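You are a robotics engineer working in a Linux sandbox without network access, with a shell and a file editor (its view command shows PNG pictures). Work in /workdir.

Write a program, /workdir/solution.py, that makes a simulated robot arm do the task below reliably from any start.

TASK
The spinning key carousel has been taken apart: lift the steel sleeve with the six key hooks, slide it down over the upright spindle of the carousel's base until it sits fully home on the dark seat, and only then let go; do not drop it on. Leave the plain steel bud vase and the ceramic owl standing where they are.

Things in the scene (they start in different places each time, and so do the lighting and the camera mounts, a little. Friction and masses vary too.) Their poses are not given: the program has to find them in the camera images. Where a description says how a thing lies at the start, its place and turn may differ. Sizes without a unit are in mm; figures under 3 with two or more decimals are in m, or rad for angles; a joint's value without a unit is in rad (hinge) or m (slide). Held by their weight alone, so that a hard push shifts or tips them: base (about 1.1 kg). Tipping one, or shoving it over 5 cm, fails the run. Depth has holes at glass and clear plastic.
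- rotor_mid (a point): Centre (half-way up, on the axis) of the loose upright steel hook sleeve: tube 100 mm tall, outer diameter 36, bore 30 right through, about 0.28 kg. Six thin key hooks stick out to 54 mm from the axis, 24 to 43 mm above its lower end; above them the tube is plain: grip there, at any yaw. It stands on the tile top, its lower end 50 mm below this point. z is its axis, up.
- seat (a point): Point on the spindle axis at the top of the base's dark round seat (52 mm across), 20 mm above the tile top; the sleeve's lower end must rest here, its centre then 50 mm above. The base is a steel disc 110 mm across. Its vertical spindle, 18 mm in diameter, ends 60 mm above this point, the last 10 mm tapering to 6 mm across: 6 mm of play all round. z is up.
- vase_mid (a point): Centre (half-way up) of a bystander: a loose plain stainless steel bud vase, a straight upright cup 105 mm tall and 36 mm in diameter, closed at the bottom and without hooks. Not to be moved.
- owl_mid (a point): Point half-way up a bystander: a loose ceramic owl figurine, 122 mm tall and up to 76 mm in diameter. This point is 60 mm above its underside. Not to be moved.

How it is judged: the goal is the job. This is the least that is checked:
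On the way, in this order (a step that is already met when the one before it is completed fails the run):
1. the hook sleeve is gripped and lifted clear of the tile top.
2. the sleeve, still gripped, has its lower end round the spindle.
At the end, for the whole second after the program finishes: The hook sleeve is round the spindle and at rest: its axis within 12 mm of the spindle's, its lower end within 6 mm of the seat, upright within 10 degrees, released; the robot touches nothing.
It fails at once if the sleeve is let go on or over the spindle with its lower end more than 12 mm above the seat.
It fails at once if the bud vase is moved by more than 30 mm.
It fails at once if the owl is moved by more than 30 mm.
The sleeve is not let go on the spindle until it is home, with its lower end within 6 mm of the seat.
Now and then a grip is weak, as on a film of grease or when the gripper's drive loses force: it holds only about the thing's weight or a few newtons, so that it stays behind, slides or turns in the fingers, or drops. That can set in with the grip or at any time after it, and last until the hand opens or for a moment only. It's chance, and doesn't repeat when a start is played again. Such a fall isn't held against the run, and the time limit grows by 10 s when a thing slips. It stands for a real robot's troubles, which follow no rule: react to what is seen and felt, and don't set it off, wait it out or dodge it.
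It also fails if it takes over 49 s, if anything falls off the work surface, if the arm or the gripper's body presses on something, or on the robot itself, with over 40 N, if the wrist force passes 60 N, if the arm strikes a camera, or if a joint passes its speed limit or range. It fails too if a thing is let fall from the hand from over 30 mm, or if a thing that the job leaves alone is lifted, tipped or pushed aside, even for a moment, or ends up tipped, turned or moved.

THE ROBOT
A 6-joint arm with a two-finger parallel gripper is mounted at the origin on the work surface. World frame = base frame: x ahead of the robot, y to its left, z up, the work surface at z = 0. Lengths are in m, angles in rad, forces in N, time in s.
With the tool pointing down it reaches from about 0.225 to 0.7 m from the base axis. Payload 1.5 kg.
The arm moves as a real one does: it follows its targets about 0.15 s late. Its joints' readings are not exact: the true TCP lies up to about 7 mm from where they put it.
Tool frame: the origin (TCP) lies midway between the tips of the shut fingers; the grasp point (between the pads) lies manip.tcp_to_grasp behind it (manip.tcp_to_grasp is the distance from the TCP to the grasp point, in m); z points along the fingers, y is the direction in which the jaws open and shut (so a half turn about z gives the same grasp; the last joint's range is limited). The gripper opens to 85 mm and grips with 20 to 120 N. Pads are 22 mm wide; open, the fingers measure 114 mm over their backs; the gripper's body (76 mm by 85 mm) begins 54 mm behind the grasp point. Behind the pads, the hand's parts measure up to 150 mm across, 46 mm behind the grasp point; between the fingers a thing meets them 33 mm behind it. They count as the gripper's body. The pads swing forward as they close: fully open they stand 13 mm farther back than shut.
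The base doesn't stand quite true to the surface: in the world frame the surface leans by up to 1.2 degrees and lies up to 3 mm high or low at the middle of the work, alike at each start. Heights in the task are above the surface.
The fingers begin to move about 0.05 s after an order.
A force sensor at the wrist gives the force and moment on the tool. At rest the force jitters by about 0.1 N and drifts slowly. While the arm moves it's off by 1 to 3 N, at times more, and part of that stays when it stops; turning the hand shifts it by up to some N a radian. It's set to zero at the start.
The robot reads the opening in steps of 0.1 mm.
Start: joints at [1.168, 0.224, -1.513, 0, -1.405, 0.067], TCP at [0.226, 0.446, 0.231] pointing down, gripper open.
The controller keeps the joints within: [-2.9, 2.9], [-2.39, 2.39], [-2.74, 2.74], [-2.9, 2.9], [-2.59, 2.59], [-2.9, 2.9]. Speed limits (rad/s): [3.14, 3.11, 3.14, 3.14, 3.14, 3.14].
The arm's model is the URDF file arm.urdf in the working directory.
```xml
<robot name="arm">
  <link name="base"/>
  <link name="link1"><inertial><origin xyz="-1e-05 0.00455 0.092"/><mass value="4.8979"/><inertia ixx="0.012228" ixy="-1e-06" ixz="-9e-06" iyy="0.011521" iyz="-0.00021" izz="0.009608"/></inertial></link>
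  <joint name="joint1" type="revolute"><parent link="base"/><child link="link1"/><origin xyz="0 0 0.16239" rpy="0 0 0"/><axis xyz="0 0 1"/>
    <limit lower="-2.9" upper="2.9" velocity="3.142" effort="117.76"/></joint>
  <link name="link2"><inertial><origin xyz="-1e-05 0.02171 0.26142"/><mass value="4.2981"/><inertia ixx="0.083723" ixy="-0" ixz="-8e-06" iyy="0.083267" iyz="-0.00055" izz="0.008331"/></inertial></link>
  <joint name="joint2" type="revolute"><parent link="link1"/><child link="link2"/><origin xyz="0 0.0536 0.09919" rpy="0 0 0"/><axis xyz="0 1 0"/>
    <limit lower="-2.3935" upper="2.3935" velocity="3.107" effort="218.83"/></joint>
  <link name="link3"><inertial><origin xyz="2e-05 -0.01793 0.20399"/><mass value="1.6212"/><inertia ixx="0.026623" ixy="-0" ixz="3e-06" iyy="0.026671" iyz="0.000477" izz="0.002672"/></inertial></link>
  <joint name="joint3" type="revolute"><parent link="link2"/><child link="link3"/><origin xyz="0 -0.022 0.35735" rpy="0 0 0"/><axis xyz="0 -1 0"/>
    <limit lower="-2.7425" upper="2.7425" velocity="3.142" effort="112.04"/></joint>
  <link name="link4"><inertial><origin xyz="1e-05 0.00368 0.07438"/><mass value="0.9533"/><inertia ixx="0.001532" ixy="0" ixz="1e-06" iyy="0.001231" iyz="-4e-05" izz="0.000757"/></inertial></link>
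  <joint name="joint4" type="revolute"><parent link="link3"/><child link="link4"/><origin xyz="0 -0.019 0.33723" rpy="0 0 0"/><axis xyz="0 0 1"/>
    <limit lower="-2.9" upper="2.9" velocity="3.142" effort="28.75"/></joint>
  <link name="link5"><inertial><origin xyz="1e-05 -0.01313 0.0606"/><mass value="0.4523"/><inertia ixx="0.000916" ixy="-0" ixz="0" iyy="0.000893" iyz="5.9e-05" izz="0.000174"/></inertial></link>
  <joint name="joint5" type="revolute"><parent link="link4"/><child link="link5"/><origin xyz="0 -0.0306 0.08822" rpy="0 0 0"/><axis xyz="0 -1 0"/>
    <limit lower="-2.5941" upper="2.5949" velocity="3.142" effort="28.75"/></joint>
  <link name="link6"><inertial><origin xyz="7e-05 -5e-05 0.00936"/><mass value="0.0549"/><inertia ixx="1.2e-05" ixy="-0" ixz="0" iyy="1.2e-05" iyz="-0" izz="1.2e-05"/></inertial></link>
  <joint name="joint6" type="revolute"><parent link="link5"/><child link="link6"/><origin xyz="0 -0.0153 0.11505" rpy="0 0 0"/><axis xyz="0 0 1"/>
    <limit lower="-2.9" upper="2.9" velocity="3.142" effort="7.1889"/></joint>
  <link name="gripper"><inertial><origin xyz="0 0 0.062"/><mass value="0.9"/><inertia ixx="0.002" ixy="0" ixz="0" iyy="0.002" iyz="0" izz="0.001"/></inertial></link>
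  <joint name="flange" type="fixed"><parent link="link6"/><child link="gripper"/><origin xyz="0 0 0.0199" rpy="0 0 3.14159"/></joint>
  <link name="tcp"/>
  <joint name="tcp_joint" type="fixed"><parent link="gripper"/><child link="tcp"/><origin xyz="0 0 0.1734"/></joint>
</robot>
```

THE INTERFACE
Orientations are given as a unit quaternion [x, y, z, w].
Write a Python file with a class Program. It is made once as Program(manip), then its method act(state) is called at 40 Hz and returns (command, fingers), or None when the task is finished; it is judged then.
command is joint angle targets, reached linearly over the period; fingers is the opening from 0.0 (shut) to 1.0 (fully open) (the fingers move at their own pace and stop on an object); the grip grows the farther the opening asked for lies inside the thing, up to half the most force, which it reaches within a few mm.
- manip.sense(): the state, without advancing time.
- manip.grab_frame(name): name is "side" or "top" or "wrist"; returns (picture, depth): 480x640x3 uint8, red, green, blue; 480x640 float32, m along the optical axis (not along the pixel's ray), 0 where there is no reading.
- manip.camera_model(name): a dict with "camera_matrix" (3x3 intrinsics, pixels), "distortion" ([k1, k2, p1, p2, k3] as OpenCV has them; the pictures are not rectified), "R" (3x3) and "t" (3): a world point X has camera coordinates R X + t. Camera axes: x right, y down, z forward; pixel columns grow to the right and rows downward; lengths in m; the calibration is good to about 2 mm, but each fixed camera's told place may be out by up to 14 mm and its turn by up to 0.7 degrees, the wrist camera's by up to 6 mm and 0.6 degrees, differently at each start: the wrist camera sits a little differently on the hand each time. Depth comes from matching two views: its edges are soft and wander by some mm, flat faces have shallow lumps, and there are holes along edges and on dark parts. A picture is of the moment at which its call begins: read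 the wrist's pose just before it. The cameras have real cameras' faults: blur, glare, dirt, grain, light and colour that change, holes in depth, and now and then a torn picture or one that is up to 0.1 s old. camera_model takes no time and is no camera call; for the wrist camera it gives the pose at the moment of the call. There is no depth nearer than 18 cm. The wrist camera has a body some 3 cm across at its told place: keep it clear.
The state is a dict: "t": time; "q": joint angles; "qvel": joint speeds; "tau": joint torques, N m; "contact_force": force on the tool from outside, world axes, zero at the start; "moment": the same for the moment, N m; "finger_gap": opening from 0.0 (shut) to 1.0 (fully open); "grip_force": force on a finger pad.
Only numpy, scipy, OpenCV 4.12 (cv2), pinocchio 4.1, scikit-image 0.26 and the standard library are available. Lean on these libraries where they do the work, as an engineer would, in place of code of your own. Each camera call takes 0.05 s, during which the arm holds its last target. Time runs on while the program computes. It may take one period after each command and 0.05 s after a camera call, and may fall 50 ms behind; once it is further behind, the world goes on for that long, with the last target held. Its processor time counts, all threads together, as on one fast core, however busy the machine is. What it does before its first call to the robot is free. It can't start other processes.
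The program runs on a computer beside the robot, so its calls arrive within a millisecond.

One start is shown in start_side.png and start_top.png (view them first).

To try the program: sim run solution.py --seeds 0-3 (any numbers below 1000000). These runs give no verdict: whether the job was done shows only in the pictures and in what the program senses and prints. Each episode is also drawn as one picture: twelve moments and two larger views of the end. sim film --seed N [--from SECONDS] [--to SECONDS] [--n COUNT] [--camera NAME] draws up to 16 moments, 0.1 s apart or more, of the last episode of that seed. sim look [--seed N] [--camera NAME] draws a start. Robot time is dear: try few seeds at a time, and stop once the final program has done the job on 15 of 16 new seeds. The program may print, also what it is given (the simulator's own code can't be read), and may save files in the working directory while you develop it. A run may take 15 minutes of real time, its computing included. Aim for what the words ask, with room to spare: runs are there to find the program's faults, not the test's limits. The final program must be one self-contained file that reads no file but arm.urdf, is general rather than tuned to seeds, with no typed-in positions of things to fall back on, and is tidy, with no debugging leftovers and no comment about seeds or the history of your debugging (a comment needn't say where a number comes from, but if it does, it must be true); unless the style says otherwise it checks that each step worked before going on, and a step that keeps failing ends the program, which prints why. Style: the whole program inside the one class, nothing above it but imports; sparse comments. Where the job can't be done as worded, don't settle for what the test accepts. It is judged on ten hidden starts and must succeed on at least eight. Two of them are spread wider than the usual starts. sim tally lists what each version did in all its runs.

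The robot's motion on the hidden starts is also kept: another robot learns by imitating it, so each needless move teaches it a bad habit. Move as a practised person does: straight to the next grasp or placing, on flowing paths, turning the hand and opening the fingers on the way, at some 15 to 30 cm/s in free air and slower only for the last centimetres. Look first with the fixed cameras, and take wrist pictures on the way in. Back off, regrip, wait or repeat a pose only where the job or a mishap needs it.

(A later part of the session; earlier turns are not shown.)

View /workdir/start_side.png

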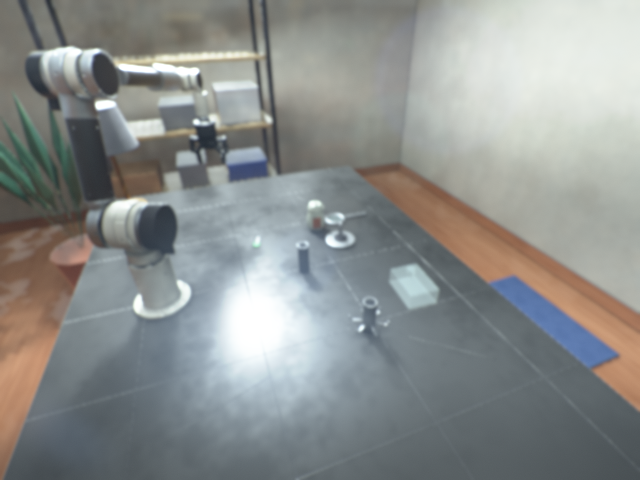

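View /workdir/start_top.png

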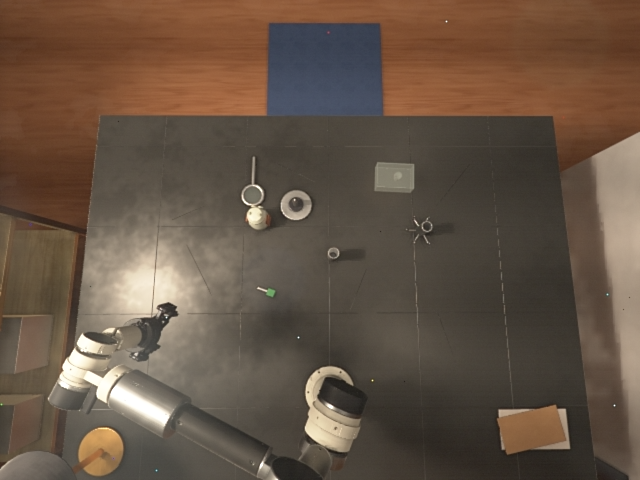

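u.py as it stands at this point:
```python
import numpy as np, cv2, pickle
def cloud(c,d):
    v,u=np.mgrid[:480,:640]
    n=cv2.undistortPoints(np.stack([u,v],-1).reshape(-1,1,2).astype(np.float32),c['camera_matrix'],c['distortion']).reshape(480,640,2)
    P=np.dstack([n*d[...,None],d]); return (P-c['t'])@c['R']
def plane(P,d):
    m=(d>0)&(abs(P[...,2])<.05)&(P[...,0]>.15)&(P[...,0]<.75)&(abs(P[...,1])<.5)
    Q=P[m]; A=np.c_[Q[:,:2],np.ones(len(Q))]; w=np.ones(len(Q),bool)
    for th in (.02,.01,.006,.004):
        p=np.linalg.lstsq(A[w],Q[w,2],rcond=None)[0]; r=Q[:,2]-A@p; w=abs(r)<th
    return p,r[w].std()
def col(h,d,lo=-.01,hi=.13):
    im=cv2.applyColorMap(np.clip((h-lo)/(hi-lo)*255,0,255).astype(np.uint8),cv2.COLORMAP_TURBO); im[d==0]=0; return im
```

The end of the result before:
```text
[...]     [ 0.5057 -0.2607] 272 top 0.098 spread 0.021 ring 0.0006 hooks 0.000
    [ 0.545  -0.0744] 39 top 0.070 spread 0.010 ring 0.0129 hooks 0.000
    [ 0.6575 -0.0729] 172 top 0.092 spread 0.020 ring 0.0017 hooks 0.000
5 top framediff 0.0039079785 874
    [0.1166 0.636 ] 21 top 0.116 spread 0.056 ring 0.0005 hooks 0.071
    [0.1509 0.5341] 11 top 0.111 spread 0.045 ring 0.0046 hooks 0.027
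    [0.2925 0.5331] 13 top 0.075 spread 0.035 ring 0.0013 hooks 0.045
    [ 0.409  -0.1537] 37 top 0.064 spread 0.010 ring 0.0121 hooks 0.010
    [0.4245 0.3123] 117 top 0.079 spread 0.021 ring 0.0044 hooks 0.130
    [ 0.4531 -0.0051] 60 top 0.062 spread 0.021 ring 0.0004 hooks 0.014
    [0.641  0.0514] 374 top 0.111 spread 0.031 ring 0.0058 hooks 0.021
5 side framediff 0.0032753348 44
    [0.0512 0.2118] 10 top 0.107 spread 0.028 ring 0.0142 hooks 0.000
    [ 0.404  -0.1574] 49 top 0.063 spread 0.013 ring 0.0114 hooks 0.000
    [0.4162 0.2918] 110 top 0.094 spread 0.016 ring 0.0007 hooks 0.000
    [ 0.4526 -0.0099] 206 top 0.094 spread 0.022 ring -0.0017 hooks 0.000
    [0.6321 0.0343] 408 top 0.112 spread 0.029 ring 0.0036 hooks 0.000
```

```bash
cd /workdir; cat > proto.py <<'E'
import numpy as np, cv2, pickle, pinocchio as pin
from scipy import ndimage as ni
class Program:
    def __init__(s, m):
        s.m=m; s.mod=pin.buildModelFromUrdf('arm.urdf'); s.d=s.mod.createData(); s.f=s.mod.getFrameId('tcp'); s.g=s.run(); s.log=[]; s.pics=[]; s.fin=1.; s.tag=''
    def fk(s,q):
        pin.framesForwardKinematics(s.mod,s.d,q); return s.d.oMf[s.f].copy()
    def ik(s,T,q):
        for _ in range(20):
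            e=pin.log6(s.fk(q).actInv(T)).vector
            if abs(e).max()<1e-5: break
            J=pin.computeFrameJacobian(s.mod,s.d,q,s.f); q=q+J.T@np.linalg.solve(J@J.T+1e-5*np.eye(6),e)
        return q
    def act(s,st):
        s.st=st
        try: next(s.g)
        except StopIteration:
            pickle.dump((s.log,s.pics),open(f'd/p{s.k}.pkl','wb')); return None
        s.log.append((s.tag,st,s.q)); return s.q,s.fin
    def pic(s,tag):
        st=s.m.sense(); c=s.m.camera_model('wrist'); im,d=s.m.grab_frame('wrist'); s.pics.append((tag,st,c,im,d)); return c,d
    def pts(s,c,d):
        v,u=np.nonzero(d[::3,::3]); v*=3;u*=3
        n=cv2.undistortPoints(np.c_[u,v].astype(np.float32)[:,None],c['camera_matrix'],c['distortion'])[:,0]; z=d[v,u][:,None]
        return (np.c_[n*z,z]-c['t'])@c['R']
    def go(s,p,T,shots=()):
        A=s.fk(s.q); a=np.arctan2(p[1],p[0]); R=np.array([[np.cos(a),np.sin(a),0],[np.sin(a),-np.cos(a),0],[0,0,-1]]); w=pin.log3(A.rotation.T@R); t0=s.st['t']; shots=list(shots)
        while True:
            if shots and (s.st['t']-t0)/T>shots[0]: shots.pop(0); s.pic(s.tag)
            u=min(1,(s.m.sense()['t']+.025-t0)/T); k=u*u*(3-2*u)
            s.q=s.ik(pin.SE3(A.rotation@pin.exp3(w*k),A.translation+(np.array(p)-A.translation)*k),s.q); yield
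            if u>=1: break
    def wait(s,n):
        for _ in range(n): yield
    def run(s):
        s.q=s.st['q'].copy()
        s.k,S,B={'0.01522':(0,[.475,.066],[.495,.295]),'0.04374':(1,[.64,-.145],[.545,.085])}['%.5f'%s.m.camera_model('top')['t'][0]]
        s.pic('start'); s.tag='app'
        yield from s.go([*S,.17],2.8,(.65,.8,.95)); yield from s.wait(15); P=s.pts(*s.pic('above'))
        r=np.linalg.norm(P[:,:2]-S,axis=1); z=np.median(P[(r>.06)&(r<.1),2]); Q=P[(r<.05)&(P[:,2]>z+.085)]; S=np.percentile(Q[:,:2],[3,97],axis=0).mean(0); print(S,z)
        s.tag='down'; yield from s.go([*S,z+.06],1.2,(.35,)); yield from s.wait(10); s.pic('around')
        s.tag='close'; s.fin=.25; yield from s.wait(35); s.pic('closed')
        s.tag='lift'; yield from s.go([*S,z+.2],1.); s.pic('lifted'); s.tag='carry'
        yield from s.go([*B,.185],1.5,(.6,.8,.95)); yield from s.wait(15); P=s.pts(*s.pic('over'))
        r=np.linalg.norm(P[:,:2]-B,axis=1); z=np.median(P[(r>.075)&(r<.1),2]); Q=P[(r<.04)&(P[:,2]>z+.03)&(P[:,2]<z+.07)]; B=np.median(Q[:,:2],0); B*=1-.007/np.linalg.norm(B); print(B,z,len(Q))
        s.tag='ins'; yield from s.go([*B,z+.15],.6); s.pic('near')
        T=s.fk(s.q); f0=s.st['contact_force']
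        while np.linalg.norm(s.st['contact_force']-f0)<6 and T.translation[2]>z+.07:
            T.translation=T.translation-[0,0,.0012 if T.translation[2]>z+.09 else .0004]; s.q=s.ik(T,s.q); yield
        s.tag='home'; yield from s.wait(10); s.pic('home')
        if T.translation[2]<z+.09:
            s.fin=.8; s.tag='open'; yield from s.wait(20); yield from s.go([*B,.19],1); yield from s.wait(10); s.pic('done')
E
sim run proto.py --seeds 0-1
cat > v3.py <<'E'
from u import *
import sys
for k in (0,1):
    log,pics=pickle.load(open(f'd/p{k}.pkl','rb'));T=[]
    for i in ([2,4,5,7,8,10,12,14] if k==0 else [4,7,12,13,14,15]):
        tag,st,c,im,d=pics[i];P=cloud(c,d);a=np.hstack([im[...,::-1],col(P[...,2],d,-.01,.18)]);cv2.putText(a,tag,(5,25),0,1,(0,255,255),2);T.append(a)
    cv2.imwrite(f'pics/p{k}.png',cv2.resize(np.vstack([np.hstack(T[i:i+2]) for i in range(0,len(T),2)]),None,fx=.75,fy=.75,interpolation=cv2.INTER_AREA))
E
python3 v3.py
```

View /workdir/pics/p0.png

View /workdir/pics/p1.png

```text
seed 0: ran (14.45 s)
  peaks (forces smoothed over 0.04 s; joint_speed as a share of its limit): {'wrist_N': 14.14, 'joint_speed': 0.18}
  printed:
    [0.46923876 0.06209047] 0.0025692891746112775
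    [0.49599731 0.28427844] -0.0009535368321505202 31
seed 1: ran (11.8 s)
  peaks (forces smoothed over 0.04 s; joint_speed as a share of its limit): {'wrist_N': 27.6, 'joint_speed': 0.27}
  printed:
    [ 0.64245235 -0.15231942] 0.0028069660886008985
    [0.51933556 0.0617515 ] -0.0014487324046466253 3
seed 0 drawn, picture: /workdir/pics/film_8_0.png
seed 1 drawn, picture: /workdir/pics/film_8_1.png
2 run
Traceback (most recent call last):
  File "/workdir/v3.py", line 6, in <module>
    tag,st,c,im,d=pics[i];P=cloud(c,d);a=np.hstack([im[...,::-1],col(P[...,2],d,-.01,.18)]);cv2.putText(a,tag,(5,25),0,1,(0,255,255),2);T.append(a)
                  ~~~~^^^
IndexError: list index out of range
```

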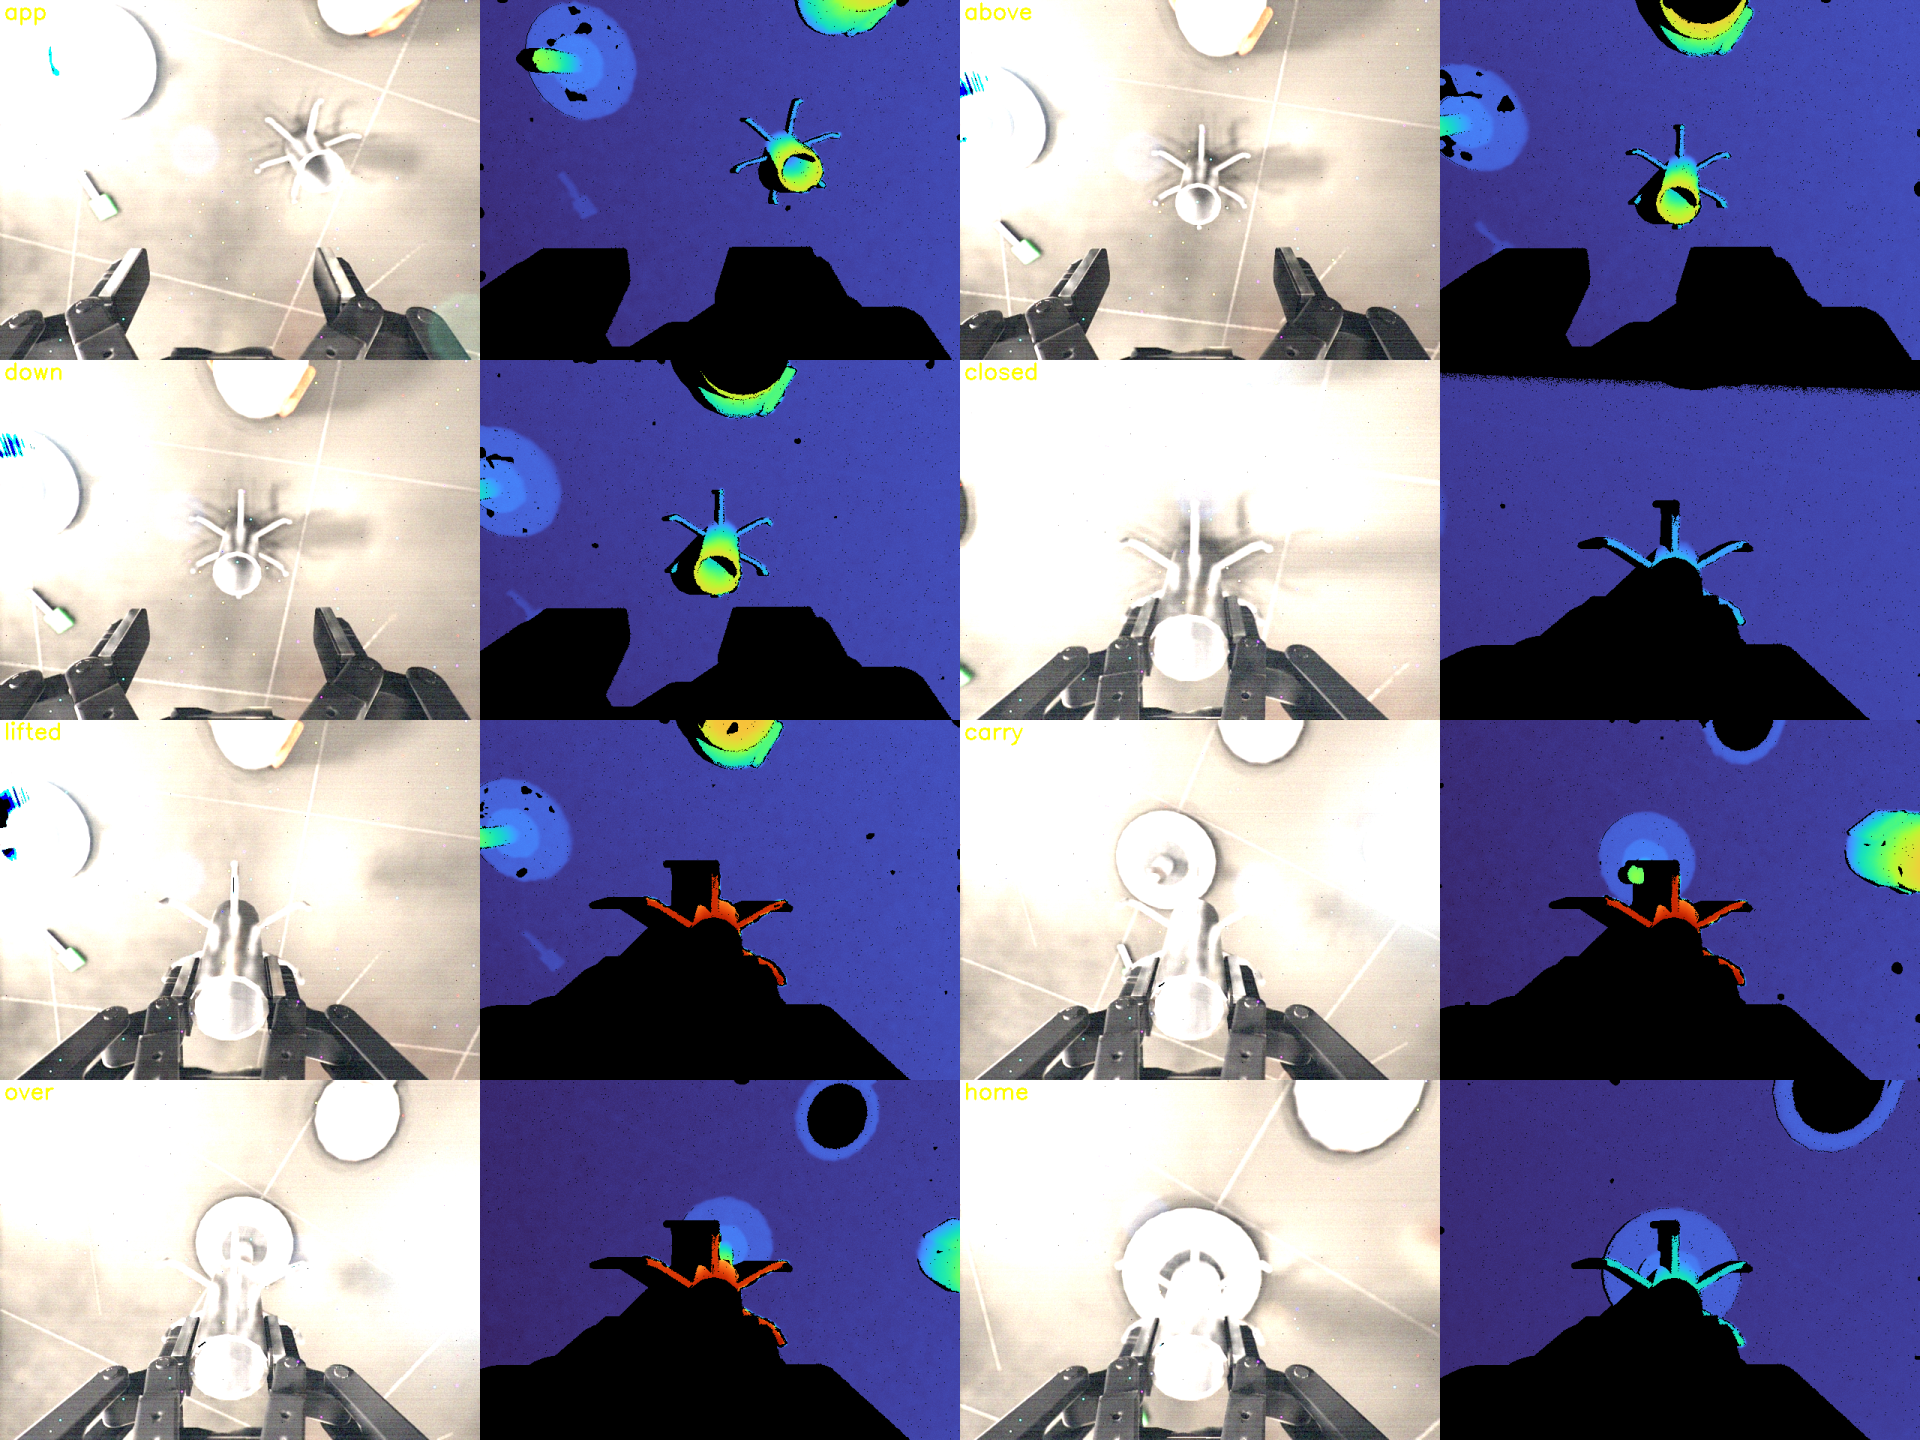

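```text
The path /workdir/pics/p1.png does not exist. Please provide a valid path.
```

```bash
cd /workdir; sed -i 's/\[4,7,12,13,14,15\]/[4,7,9,10,12,14]/' v3.py; python3 v3.py
cat > v4.py <<'E'
from u import *
from proto import Program
from scipy.optimize import least_squares as ls
np.set_printoptions(precision=3,suppress=True,linewidth=200)
p=Program(None)
cv=np.full((1000,1500,3),255,np.uint8)
def plot(r,h,ox,oy):
    for g in range(0,71,10): cv[oy-440:oy,ox+g*4]=200
    for g in range(0,111,10): cv[oy-g*4,ox:ox+280]=200
    m=(r<.07)&(h<.115)&(h>-.005); cv[(oy-h[m]*4000).astype(int),(ox+r[m]*4000).astype(int)]=0
for k,S,B in ((0,[.469,.062],[.496,.284]),(1,[.642,-.152],[.545,.08])):
    log,pics=pickle.load(open(f'd/p{k}.pkl','rb'))
    for j,i in enumerate((2,4,7,9,10)):
        tag,st,c,im,d=pics[i];P=cloud(c,d);pl,s=plane(P,d);P=P[d>0];h=P[:,2]-P[:,:2]@pl[:2]-pl[2]
        if j<2:
            m=(np.linalg.norm(P[:,:2]-S,axis=1)<.03)&(h>.06);ce=ls(lambda x:np.linalg.norm(P[m,:2]-x,axis=1)-.0165,S).x
        elif j>2:
            m=(np.linalg.norm(P[:,:2]-B,axis=1)<.08)&(h>.006)&(h<.015);ce=np.percentile(P[m,:2],[1,99],axis=0).mean(0)
        print(k,tag,pl,s,ce);plot(np.linalg.norm(P[:,:2]-ce,axis=1),h,j*300+5,470+500*k)
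    for i,(tag,st,q) in enumerate(log):
        if k==0 and (i%8==0 and tag!='app' or tag=='close' and i%3==0 or tag=='home' or i+8<len(log) and log[i+8][0]=='home') or k==1 and i>len(log)-16:
            print(tag,'%.2f'%st['t'],p.fk(st['q']).translation*1000,'%.1f'%(p.fk(q).translation[2]*1000),st['contact_force'],st['moment'],'%.1f %.1f'%(st['finger_gap']*85,st['grip_force']))
    if k==0: print([(round(st['t'],2),round(float(st['qvel'][0]),2)) for tag,st,q in log[62:100]])
cv2.imwrite('pics/prof.png',cv)
E
python3 v4.py
```

View /workdir/pics/p1.png

View /workdir/pics/prof.png

```text
0 app [ 0.006 -0.011  0.   ] 0.0008049658498990366 [0.47  0.062]
0 above [ 0.007 -0.012  0.   ] 0.0007898669363263233 [0.47  0.061]
0 closed [ 0.007 -0.011 -0.   ] 0.0006758608669235149 [0.47  0.061]
0 carry [ 0.006 -0.011 -0.   ] 0.0008206129612697538 [0.493 0.285]
0 carry [ 0.005 -0.011 -0.   ] 0.0008080799580837074 [0.493 0.285]
down 3.25 [474.863  66.208 170.043] 167.9 [ 6.709 -5.145  0.053] [-0.18  -0.229 -0.068] 85.0 0.0
down 3.45 [477.784  66.591 168.349] 153.2 [ 6.686 -5.071  1.037] [-0.171 -0.241 -0.073] 85.0 0.0
down 3.70 [474.454  65.298 145.332] 123.0 [ 6.269 -5.441  0.245] [-0.183 -0.199 -0.068] 85.0 0.0
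down 3.90 [472.903  64.294 119.424] 96.6 [ 6.782 -5.66  -0.706] [-0.186 -0.23  -0.069] 85.0 0.0
down 4.10 [471.345  63.313  93.312] 74.6 [ 6.807 -5.611  0.012] [-0.177 -0.225 -0.076] 85.0 0.0
down 4.30 [469.79   62.479  72.642] 63.1 [ 6.736 -5.374  0.113] [-0.192 -0.225 -0.064] 85.0 0.0
down 4.50 [469.162  62.118  63.447] 62.6 [ 6.765 -5.178 -0.13 ] [-0.184 -0.222 -0.065] 85.0 0.0
close 4.70 [469.487  62.153  62.892] 62.6 [ 6.498 -5.055  0.144] [-0.182 -0.221 -0.072] 85.0 0.0
close 4.75 [469.46   62.163  62.856] 62.6 [ 6.646 -5.463  0.249] [-0.186 -0.221 -0.077] 82.7 0.0
close 4.78 [469.454  62.158  62.841] 62.6 [ 6.485 -5.391  0.135] [-0.177 -0.221 -0.074] 79.5 0.0
close 4.85 [469.402  62.157  62.799] 62.6 [ 6.646 -5.452 -0.03 ] [-0.182 -0.227 -0.07 ] 69.4 0.0
close 4.92 [469.385  62.154  62.801] 62.6 [ 6.534 -5.344 -0.018] [-0.183 -0.228 -0.065] 58.7 0.0
close 4.95 [469.387  62.158  62.796] 62.6 [ 6.7   -5.083  0.045] [-0.179 -0.222 -0.074] 55.0 0.0
close 5.00 [469.366  62.14   62.79 ] 62.6 [ 6.513 -5.14   0.211] [-0.186 -0.225 -0.064] 47.5 0.0
close 5.08 [469.388  62.122  62.805] 62.6 [ 5.955 -6.103  8.025] [-0.316 -0.189 -0.033] 36.1 14.8
close 5.15 [469.568  62.164  62.973] 62.6 [ 5.882 -4.327 13.814] [-0.215 -0.139 -0.073] 35.0 59.5
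close 5.22 [469.557  62.163  62.964] 62.6 [ 6.039 -4.239 13.833] [-0.207 -0.151 -0.071] 35.0 59.5
close 5.30 [469.545  62.182  62.968] 62.6 [ 6.136 -4.207 13.796] [-0.212 -0.139 -0.075] 35.0 59.5
close 5.35 [469.548  62.192  62.971] 62.6 [ 6.194 -4.106 14.319] [-0.202 -0.138 -0.082] 35.0 59.5
close 5.38 [469.543  62.183  62.952] 62.6 [ 6.063 -4.217 13.948] [-0.203 -0.145 -0.081] 35.0 59.5
close 5.45 [469.547  62.175  62.948] 62.6 [ 6.017 -4.298 14.036] [-0.209 -0.134 -0.07 ] 35.0 59.5
close 5.53 [469.547  62.163  62.962] 62.6 [ 6.015 -4.567 13.889] [-0.212 -0.143 -0.071] 35.0 59.5
lift 5.55 [469.553  62.185  62.964] 64.8 [ 6.103 -4.514 14.241] [-0.204 -0.137 -0.072] 35.0 59.5
lift 5.80 [468.068  61.882  63.647] 88.5 [ 7.227 -5.017 -4.183] [-0.15  -0.272 -0.078] 34.9 60.0
lift 6.00 [466.1    61.482  89.113] 127.3 [ 7.792 -4.722 -2.522] [-0.197 -0.268 -0.071] 34.9 60.0
lift 6.20 [467.122  61.716 128.457] 167.8 [ 6.392 -5.358 -2.692] [-0.195 -0.24  -0.07 ] 34.9 60.0
lift 6.40 [467.877  61.855 167.41 ] 196.6 [ 6.364 -5.307 -3.205] [-0.191 -0.234 -0.073] 34.9 60.0
carry 6.65 [468.712  62.039 196.95 ] 202.2 [ 6.909 -5.386 -2.537] [-0.198 -0.236 -0.067] 34.9 60.0
carry 6.85 [470.192  67.704 202.252] 200.5 [ 7.103 -6.257 -2.365] [-0.278 -0.204 -0.065] 34.9 60.0
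carry 7.05 [473.415  95.111 201.736] 197.6 [ 6.471 -5.747 -2.321] [-0.214 -0.21  -0.076] 34.9 60.0
carry 7.25 [477.596 134.097 198.293] 194.2 [ 5.647 -4.104 -3.622] [-0.194 -0.204 -0.06 ] 34.9 60.0
carry 7.45 [482.74  179.207 195.082] 190.0 [ 5.337 -2.655 -2.714] [-0.143 -0.191 -0.049] 34.9 60.0
carry 7.70 [488.744 233.563 191.065] 187.1 [ 5.081 -2.257 -3.431] [-0.074 -0.189 -0.044] 34.9 60.0
carry 7.95 [492.925 275.797 187.254] 185.1 [ 4.457 -1.961 -2.641] [-0.068 -0.147 -0.046] 34.9 60.0
carry 8.20 [494.717 293.712 184.901] 185.0 [ 4.419 -2.051 -3.034] [-0.074 -0.153 -0.037] 34.9 60.0
carry 8.40 [494.993 294.583 185.209] 185.0 [ 4.471 -2.593 -2.871] [-0.1   -0.152 -0.032] 34.9 60.0
ins 8.65 [494.983 294.717 184.8  ] 173.6 [ 4.549 -2.802 -3.055] [-0.099 -0.168 -0.04 ] 34.9 60.0
ins 8.85 [494.765 293.743 172.617] 156.4 [ 3.826 -1.704 -3.425] [-0.065 -0.131 -0.037] 34.9 60.0
ins 9.05 [494.968 287.148 155.061] 147.8 [ 4.161 -2.986 -3.183] [-0.104 -0.154 -0.034] 34.9 60.0
ins 9.30 [496.22  284.765 146.525] 138.2 [ 4.668 -2.553 -2.744] [-0.093 -0.156 -0.039] 34.9 60.0
ins 9.50 [495.948 284.381 136.745] 128.6 [ 4.265 -2.42  -2.931] [-0.095 -0.157 -0.042] 34.9 60.0
ins 9.70 [495.968 284.296 127.103] 119.0 [ 4.673 -2.415 -2.826] [-0.098 -0.159 -0.035] 34.9 60.0
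ins 9.90 [495.999 284.32  117.546] 109.4 [ 4.207 -2.073 -3.13 ] [-0.089 -0.155 -0.04 ] 34.9 60.0
ins 10.10 [496.008 284.321 107.94 ] 99.8 [ 4.823 -2.422 -2.805] [-0.086 -0.164 -0.042] 34.9 60.0
ins 10.30 [495.978 284.316  98.311] 90.2 [ 4.69  -2.697 -2.584] [-0.098 -0.163 -0.037] 34.9 60.0
ins 10.50 [495.87  284.224  89.151] 85.4 [ 4.755 -2.37  -2.735] [-0.098 -0.157 -0.032] 34.9 60.0
ins 10.70 [496.004 284.347  85.042] 82.2 [ 5.04  -2.451 -2.616] [-0.1   -0.156 -0.03 ] 34.9 60.0
ins 10.85 [496.041 284.354  82.666] 79.8 [ 4.455 -2.521 -3.024] [-0.086 -0.156 -0.033] 34.9 60.0
ins 10.88 [496.038 284.352  82.254] 79.4 [ 4.604 -2.471 -2.734] [-0.087 -0.154 -0.042] 34.9 60.0
ins 10.90 [496.023 284.342  81.823] 79.0 [ 4.842 -2.376 -2.673] [-0.096 -0.161 -0.036] 34.9 60.0
ins 10.93 [496.011 284.353  81.423] 78.6 [ 4.643 -2.524 -3.063] [-0.097 -0.153 -0.041] 34.9 60.0
ins 10.95 [496.003 284.329  80.999] 78.2 [ 4.783 -2.475 -2.861] [-0.099 -0.158 -0.028] 34.9 60.0
ins 10.97 [496.008 284.315  80.597] 77.8 [ 4.676 -2.71  -2.78 ] [-0.093 -0.156 -0.04 ] 34.9 60.0
ins 11.00 [496.009 284.328  80.196] 77.4 [ 4.904 -2.361 -3.151] [-0.104 -0.154 -0.037] 34.9 60.0
ins 11.03 [496.014 284.319  79.804] 77.0 [ 3.871 -2.251  2.111] [-0.063 -0.109 -0.032] 34.9 60.5
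home 11.05 [496.185 284.43   79.733] 77.0 [ 3.89  -1.87   7.657] [-0.142  0.04  -0.04 ] 34.9 60.9
home 11.07 [496.264 284.499  79.698] 77.0 [ 2.927 -2.126  9.284] [-0.211  0.165 -0.049] 34.9 61.1
home 11.10 [496.336 284.532  79.7  ] 77.0 [ 2.746 -2.77  10.124] [-0.278  0.241 -0.06 ] 34.9 61.1
home 11.12 [496.389 284.569  79.677] 77.0 [ 2.378 -2.789 10.841] [-0.34   0.333 -0.051] 34.9 61.2
home 11.15 [496.431 284.605  79.676] 77.0 [ 2.01  -2.769 11.702] [-0.389  0.385 -0.062] 34.9 61.2
home 11.18 [496.457 284.613  79.619] 77.0 [ 1.559 -3.015 12.732] [-0.422  0.444 -0.068] 34.9 61.3
home 11.20 [496.494 284.646  79.633] 77.0 [ 1.694 -2.95  13.52 ] [-0.441  0.481 -0.07 ] 34.9 61.4
home 11.22 [496.514 284.667  79.641] 77.0 [ 1.666 -3.119 13.873] [-0.465  0.506 -0.066] 34.9 61.4
home 11.25 [496.542 284.669  79.651] 77.0 [ 1.422 -3.235 13.792] [-0.477  0.519 -0.068] 34.9 61.4
home 11.28 [496.594 284.687  79.63 ] 77.0 [ 1.604 -3.213 13.687] [-0.497  0.422 -0.064] 34.9 61.5
open 11.30 [496.682 284.7    79.634] 77.0 [ 1.691 -2.964 13.772] [-0.412  0.457 -0.074] 34.9 61.5
open 11.55 [496.325 284.403  77.359] 77.0 [ 4.757 -2.171  0.073] [-0.089 -0.155 -0.036] 55.5 0.0
open 11.75 [496.136 284.301  76.966] 77.0 [ 4.703 -2.465  0.141] [-0.086 -0.154 -0.032] 68.0 0.0
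open 11.95 [496.15  284.314  76.992] 81.9 [ 4.658 -2.345 -0.175] [-0.08  -0.149 -0.037] 68.0 0.0
open 12.15 [493.312 282.475  78.903] 105.1 [ 4.756 -2.705 -1.509] [-0.101 -0.134 -0.04 ] 68.0 0.0
open 12.35 [495.182 283.653 107.864] 137.8 [ 5.282 -1.805 -0.442] [-0.081 -0.166 -0.039] 68.0 0.0
open 12.55 [495.819 284.109 141.367] 169.1 [ 4.423 -1.678  0.546] [-0.084 -0.162 -0.044] 68.0 0.0
open 12.75 [496.06  284.245 171.18 ] 188.2 [ 3.806 -2.672  0.756] [-0.085 -0.16  -0.036] 68.0 0.0
open 12.95 [496.296 284.396 187.671] 190.0 [ 4.459 -2.553  0.502] [-0.088 -0.158 -0.039] 68.0 0.0
[(1.6, -0.56), (1.62, -0.56), (1.65, -0.56), (1.68, -0.55), (1.7, -0.55), (1.73, -0.55), (1.75, -0.55), (1.77, -0.54), (1.8, -0.54), (1.82, -0.53), (1.9, -0.45), (1.93, -0.42), (1.95, -0.46), (1.98, -0.5), (2.0, -0.52), (2.02, -0.52), (2.05, -0.51), (2.08, -0.49), (2.1, -0.48), (2.12, -0.46), (2.15, -0.45), (2.17, -0.43), (2.2, -0.42), (2.23, -0.41), (2.25, -0.39), (2.33, -0.31), (2.35, -0.28), (2.38, -0.3), (2.4, -0.32), (2.42, -0.32), (2.45, -0.32), (2.48, -0.3), (2.5, -0.29), (2.52, -0.27), (2.55, -0.25), (2.58, -0.23), (2.6, -0.21), (2.62, -0.2)]
1 app [ 0.006 -0.02  -0.004] 0.0008078527246662113 [ 0.642 -0.152]
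1 above [ 0.006 -0.02  -0.004] 0.0007657043180513875 [ 0.643 -0.153]
1 closed [ 0.006 -0.02  -0.003] 0.0006526591235198268 [ 0.643 -0.153]
1 carry [ 0.006 -0.019 -0.004] 0.0008116069590600038 [0.569 0.094]
1 carry [ 0.007 -0.019 -0.004] 0.0008173957612782425 [0.559 0.079]
ins 10.07 [519.423  61.834 108.917] 100.6 [-6.406  1.43   0.895] [0.579 0.171 0.068] 35.4 60.0
ins 10.10 [519.538  61.842 107.838] 99.4 [-6.065  1.056  0.279] [0.455 0.118 0.038] 35.4 60.0
ins 10.12 [519.642  61.876 106.707] 98.2 [-6.038  1.097  0.415] [0.448 0.104 0.043] 35.4 60.0
ins 10.15 [519.701  61.85  105.508] 97.0 [-5.744 -0.022 -1.552] [0.175 0.088 0.007] 35.4 59.9
ins 10.18 [519.625  61.798 104.19 ] 95.8 [-5.546 -0.749 -2.2  ] [-0.037  0.033 -0.031] 35.4 60.0
home 10.20 [519.574  61.873 103.013] 95.8 [-7.544  1.022  6.824] [0.592 0.113 0.067] 35.4 60.5
home 10.22 [519.772  61.987 102.169] 95.8 [-9.362  3.544 16.545] [1.389 0.233 0.175] 35.4 60.9
home 10.25 [520.314  62.089 101.727] 95.8 [-9.743  4.148 21.228] [1.555 0.193 0.197] 35.4 61.2
home 10.28 [520.939  62.154 101.442] 95.8 [-9.263  2.914 22.715] [1.409 0.083 0.172] 35.4 61.3
home 10.30 [521.545  62.322 101.237] 95.8 [-9.143  3.852 23.915] [1.558 0.096 0.201] 35.4 61.4
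home 10.32 [522.008  62.377 101.064] 95.8 [-9.167  4.102 24.606] [1.62  0.04  0.198] 35.4 61.4
home 10.35 [522.394  62.465 100.964] 95.8 [-9.353  4.144 25.034] [1.624 0.006 0.188] 35.4 61.5
home 10.38 [522.67   62.526 100.877] 95.8 [-9.169  4.849 25.277] [ 1.699 -0.004  0.198] 35.4 61.4
home 10.40 [522.865  62.551 100.815] 95.8 [-9.346  4.735 25.928] [1.667 0.02  0.197] 35.4 61.5
home 10.43 [522.958  62.566 100.747] 95.8 [-9.429  4.863 26.275] [1.721 0.003 0.197] 35.4 61.5
```

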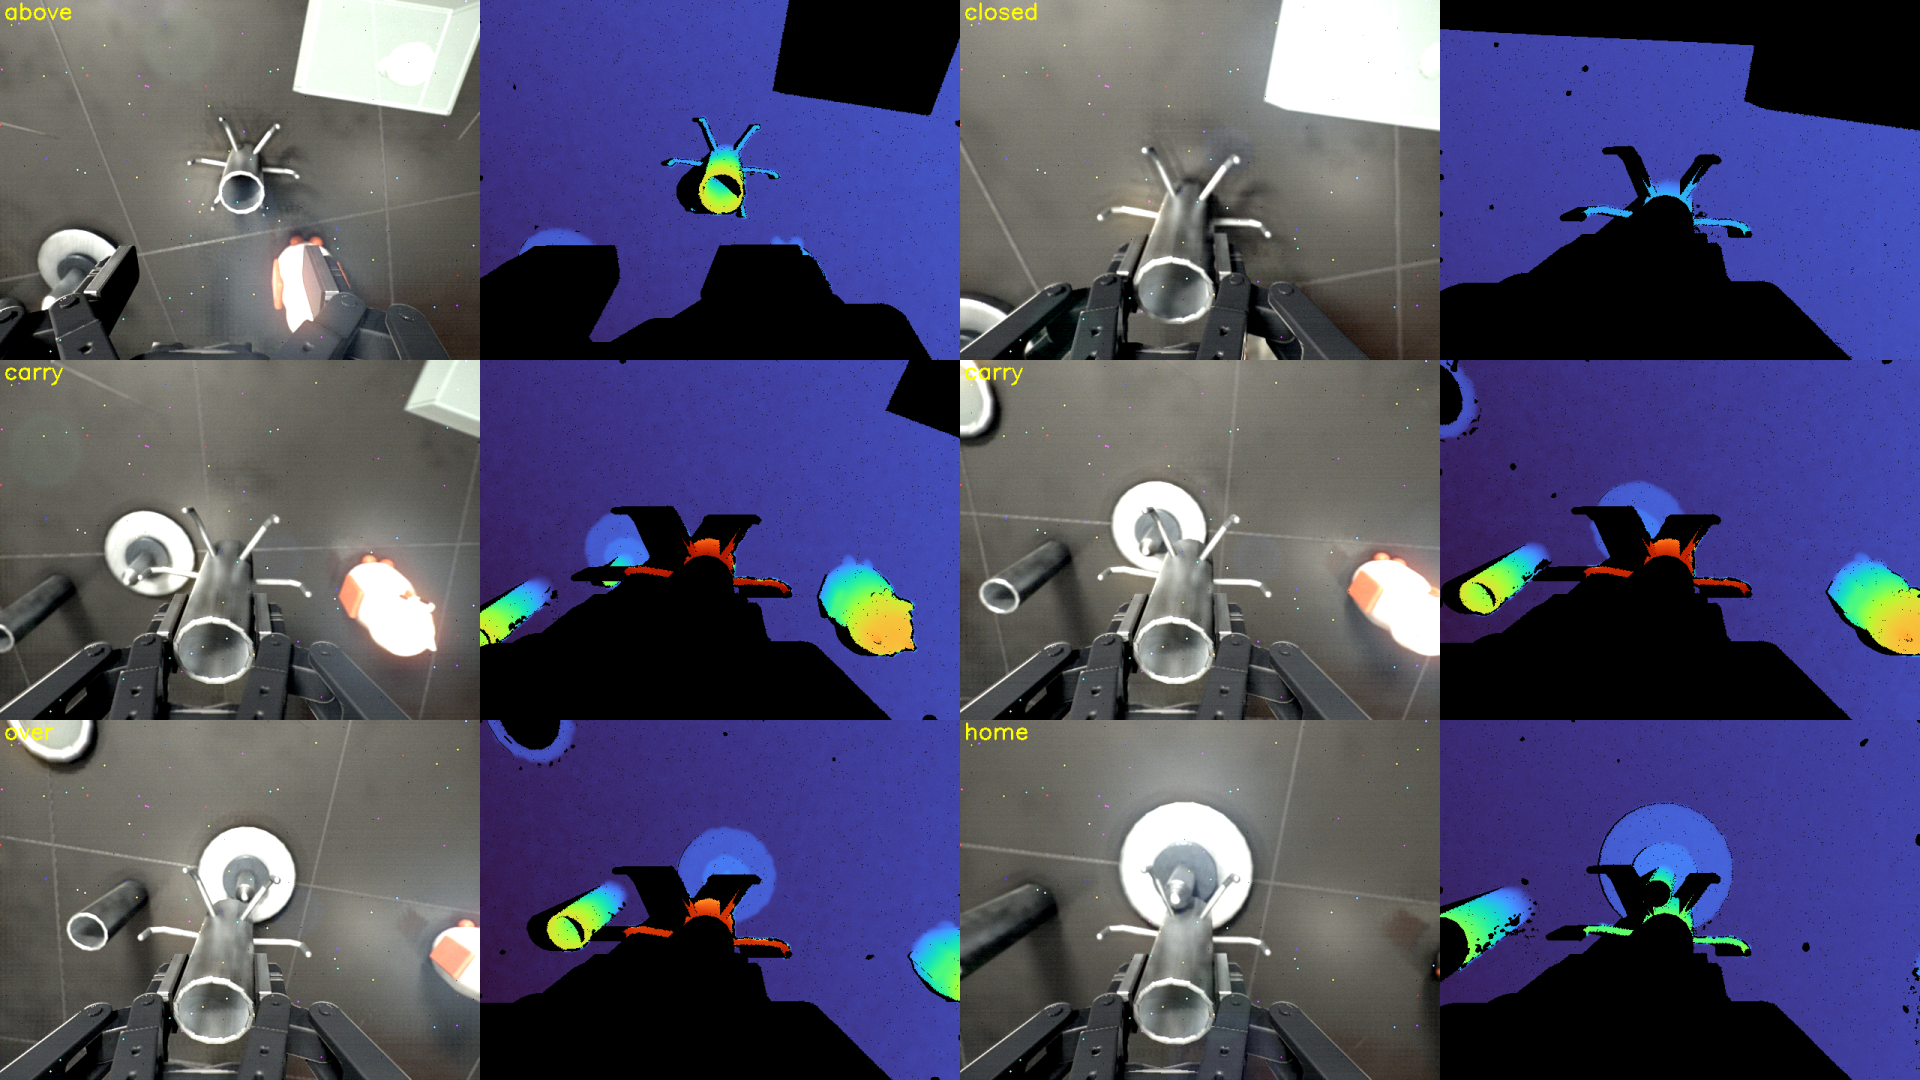

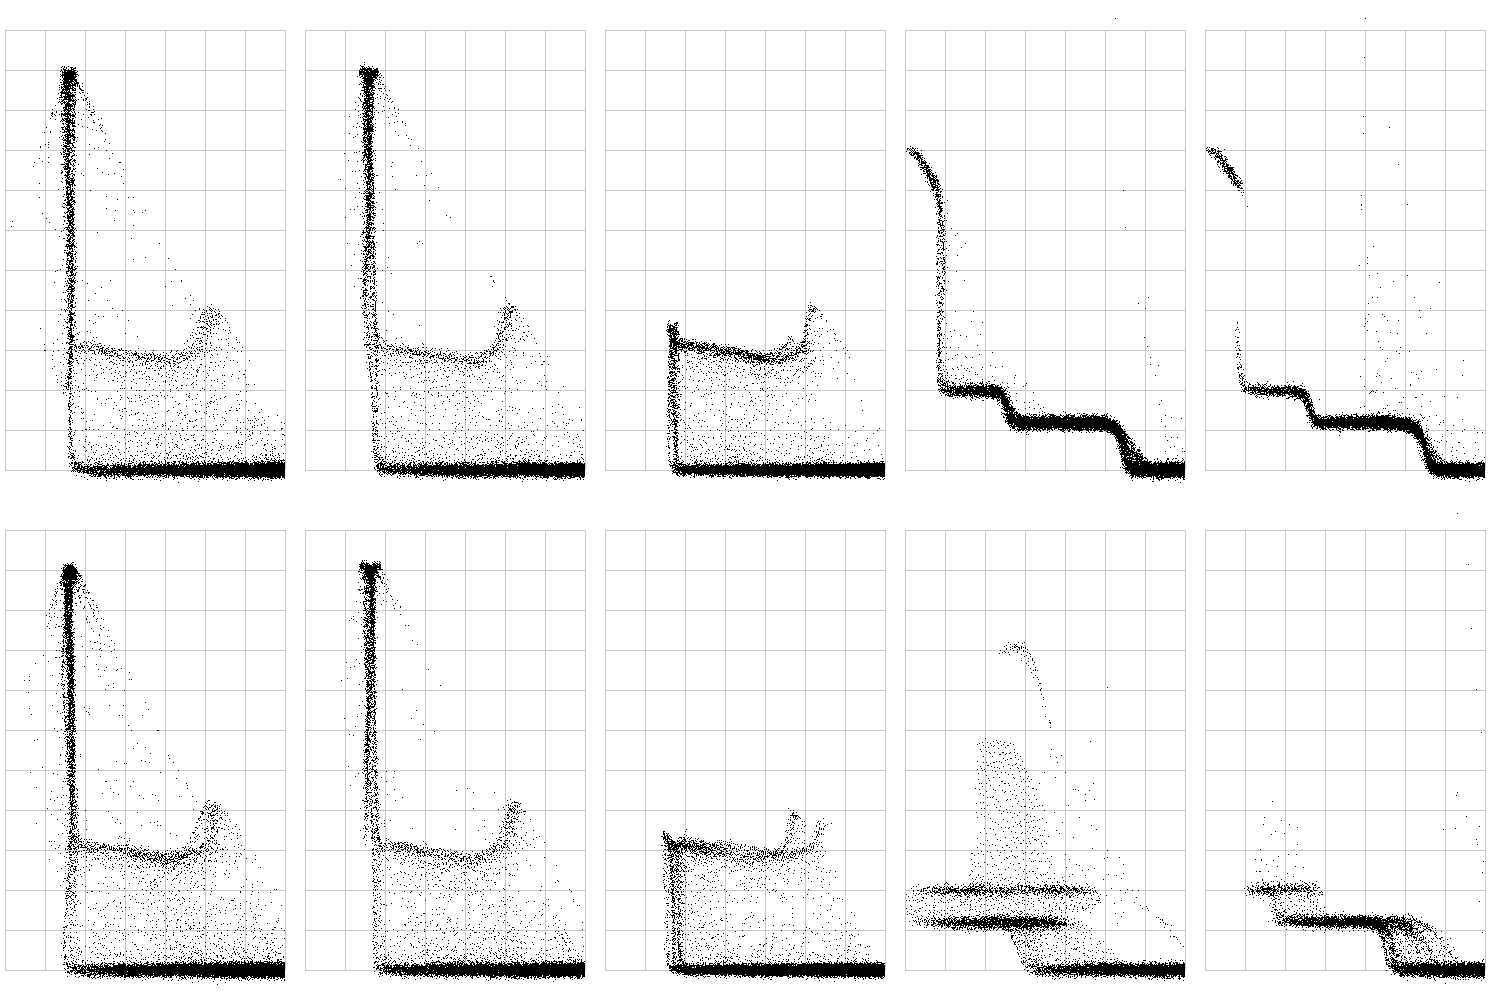

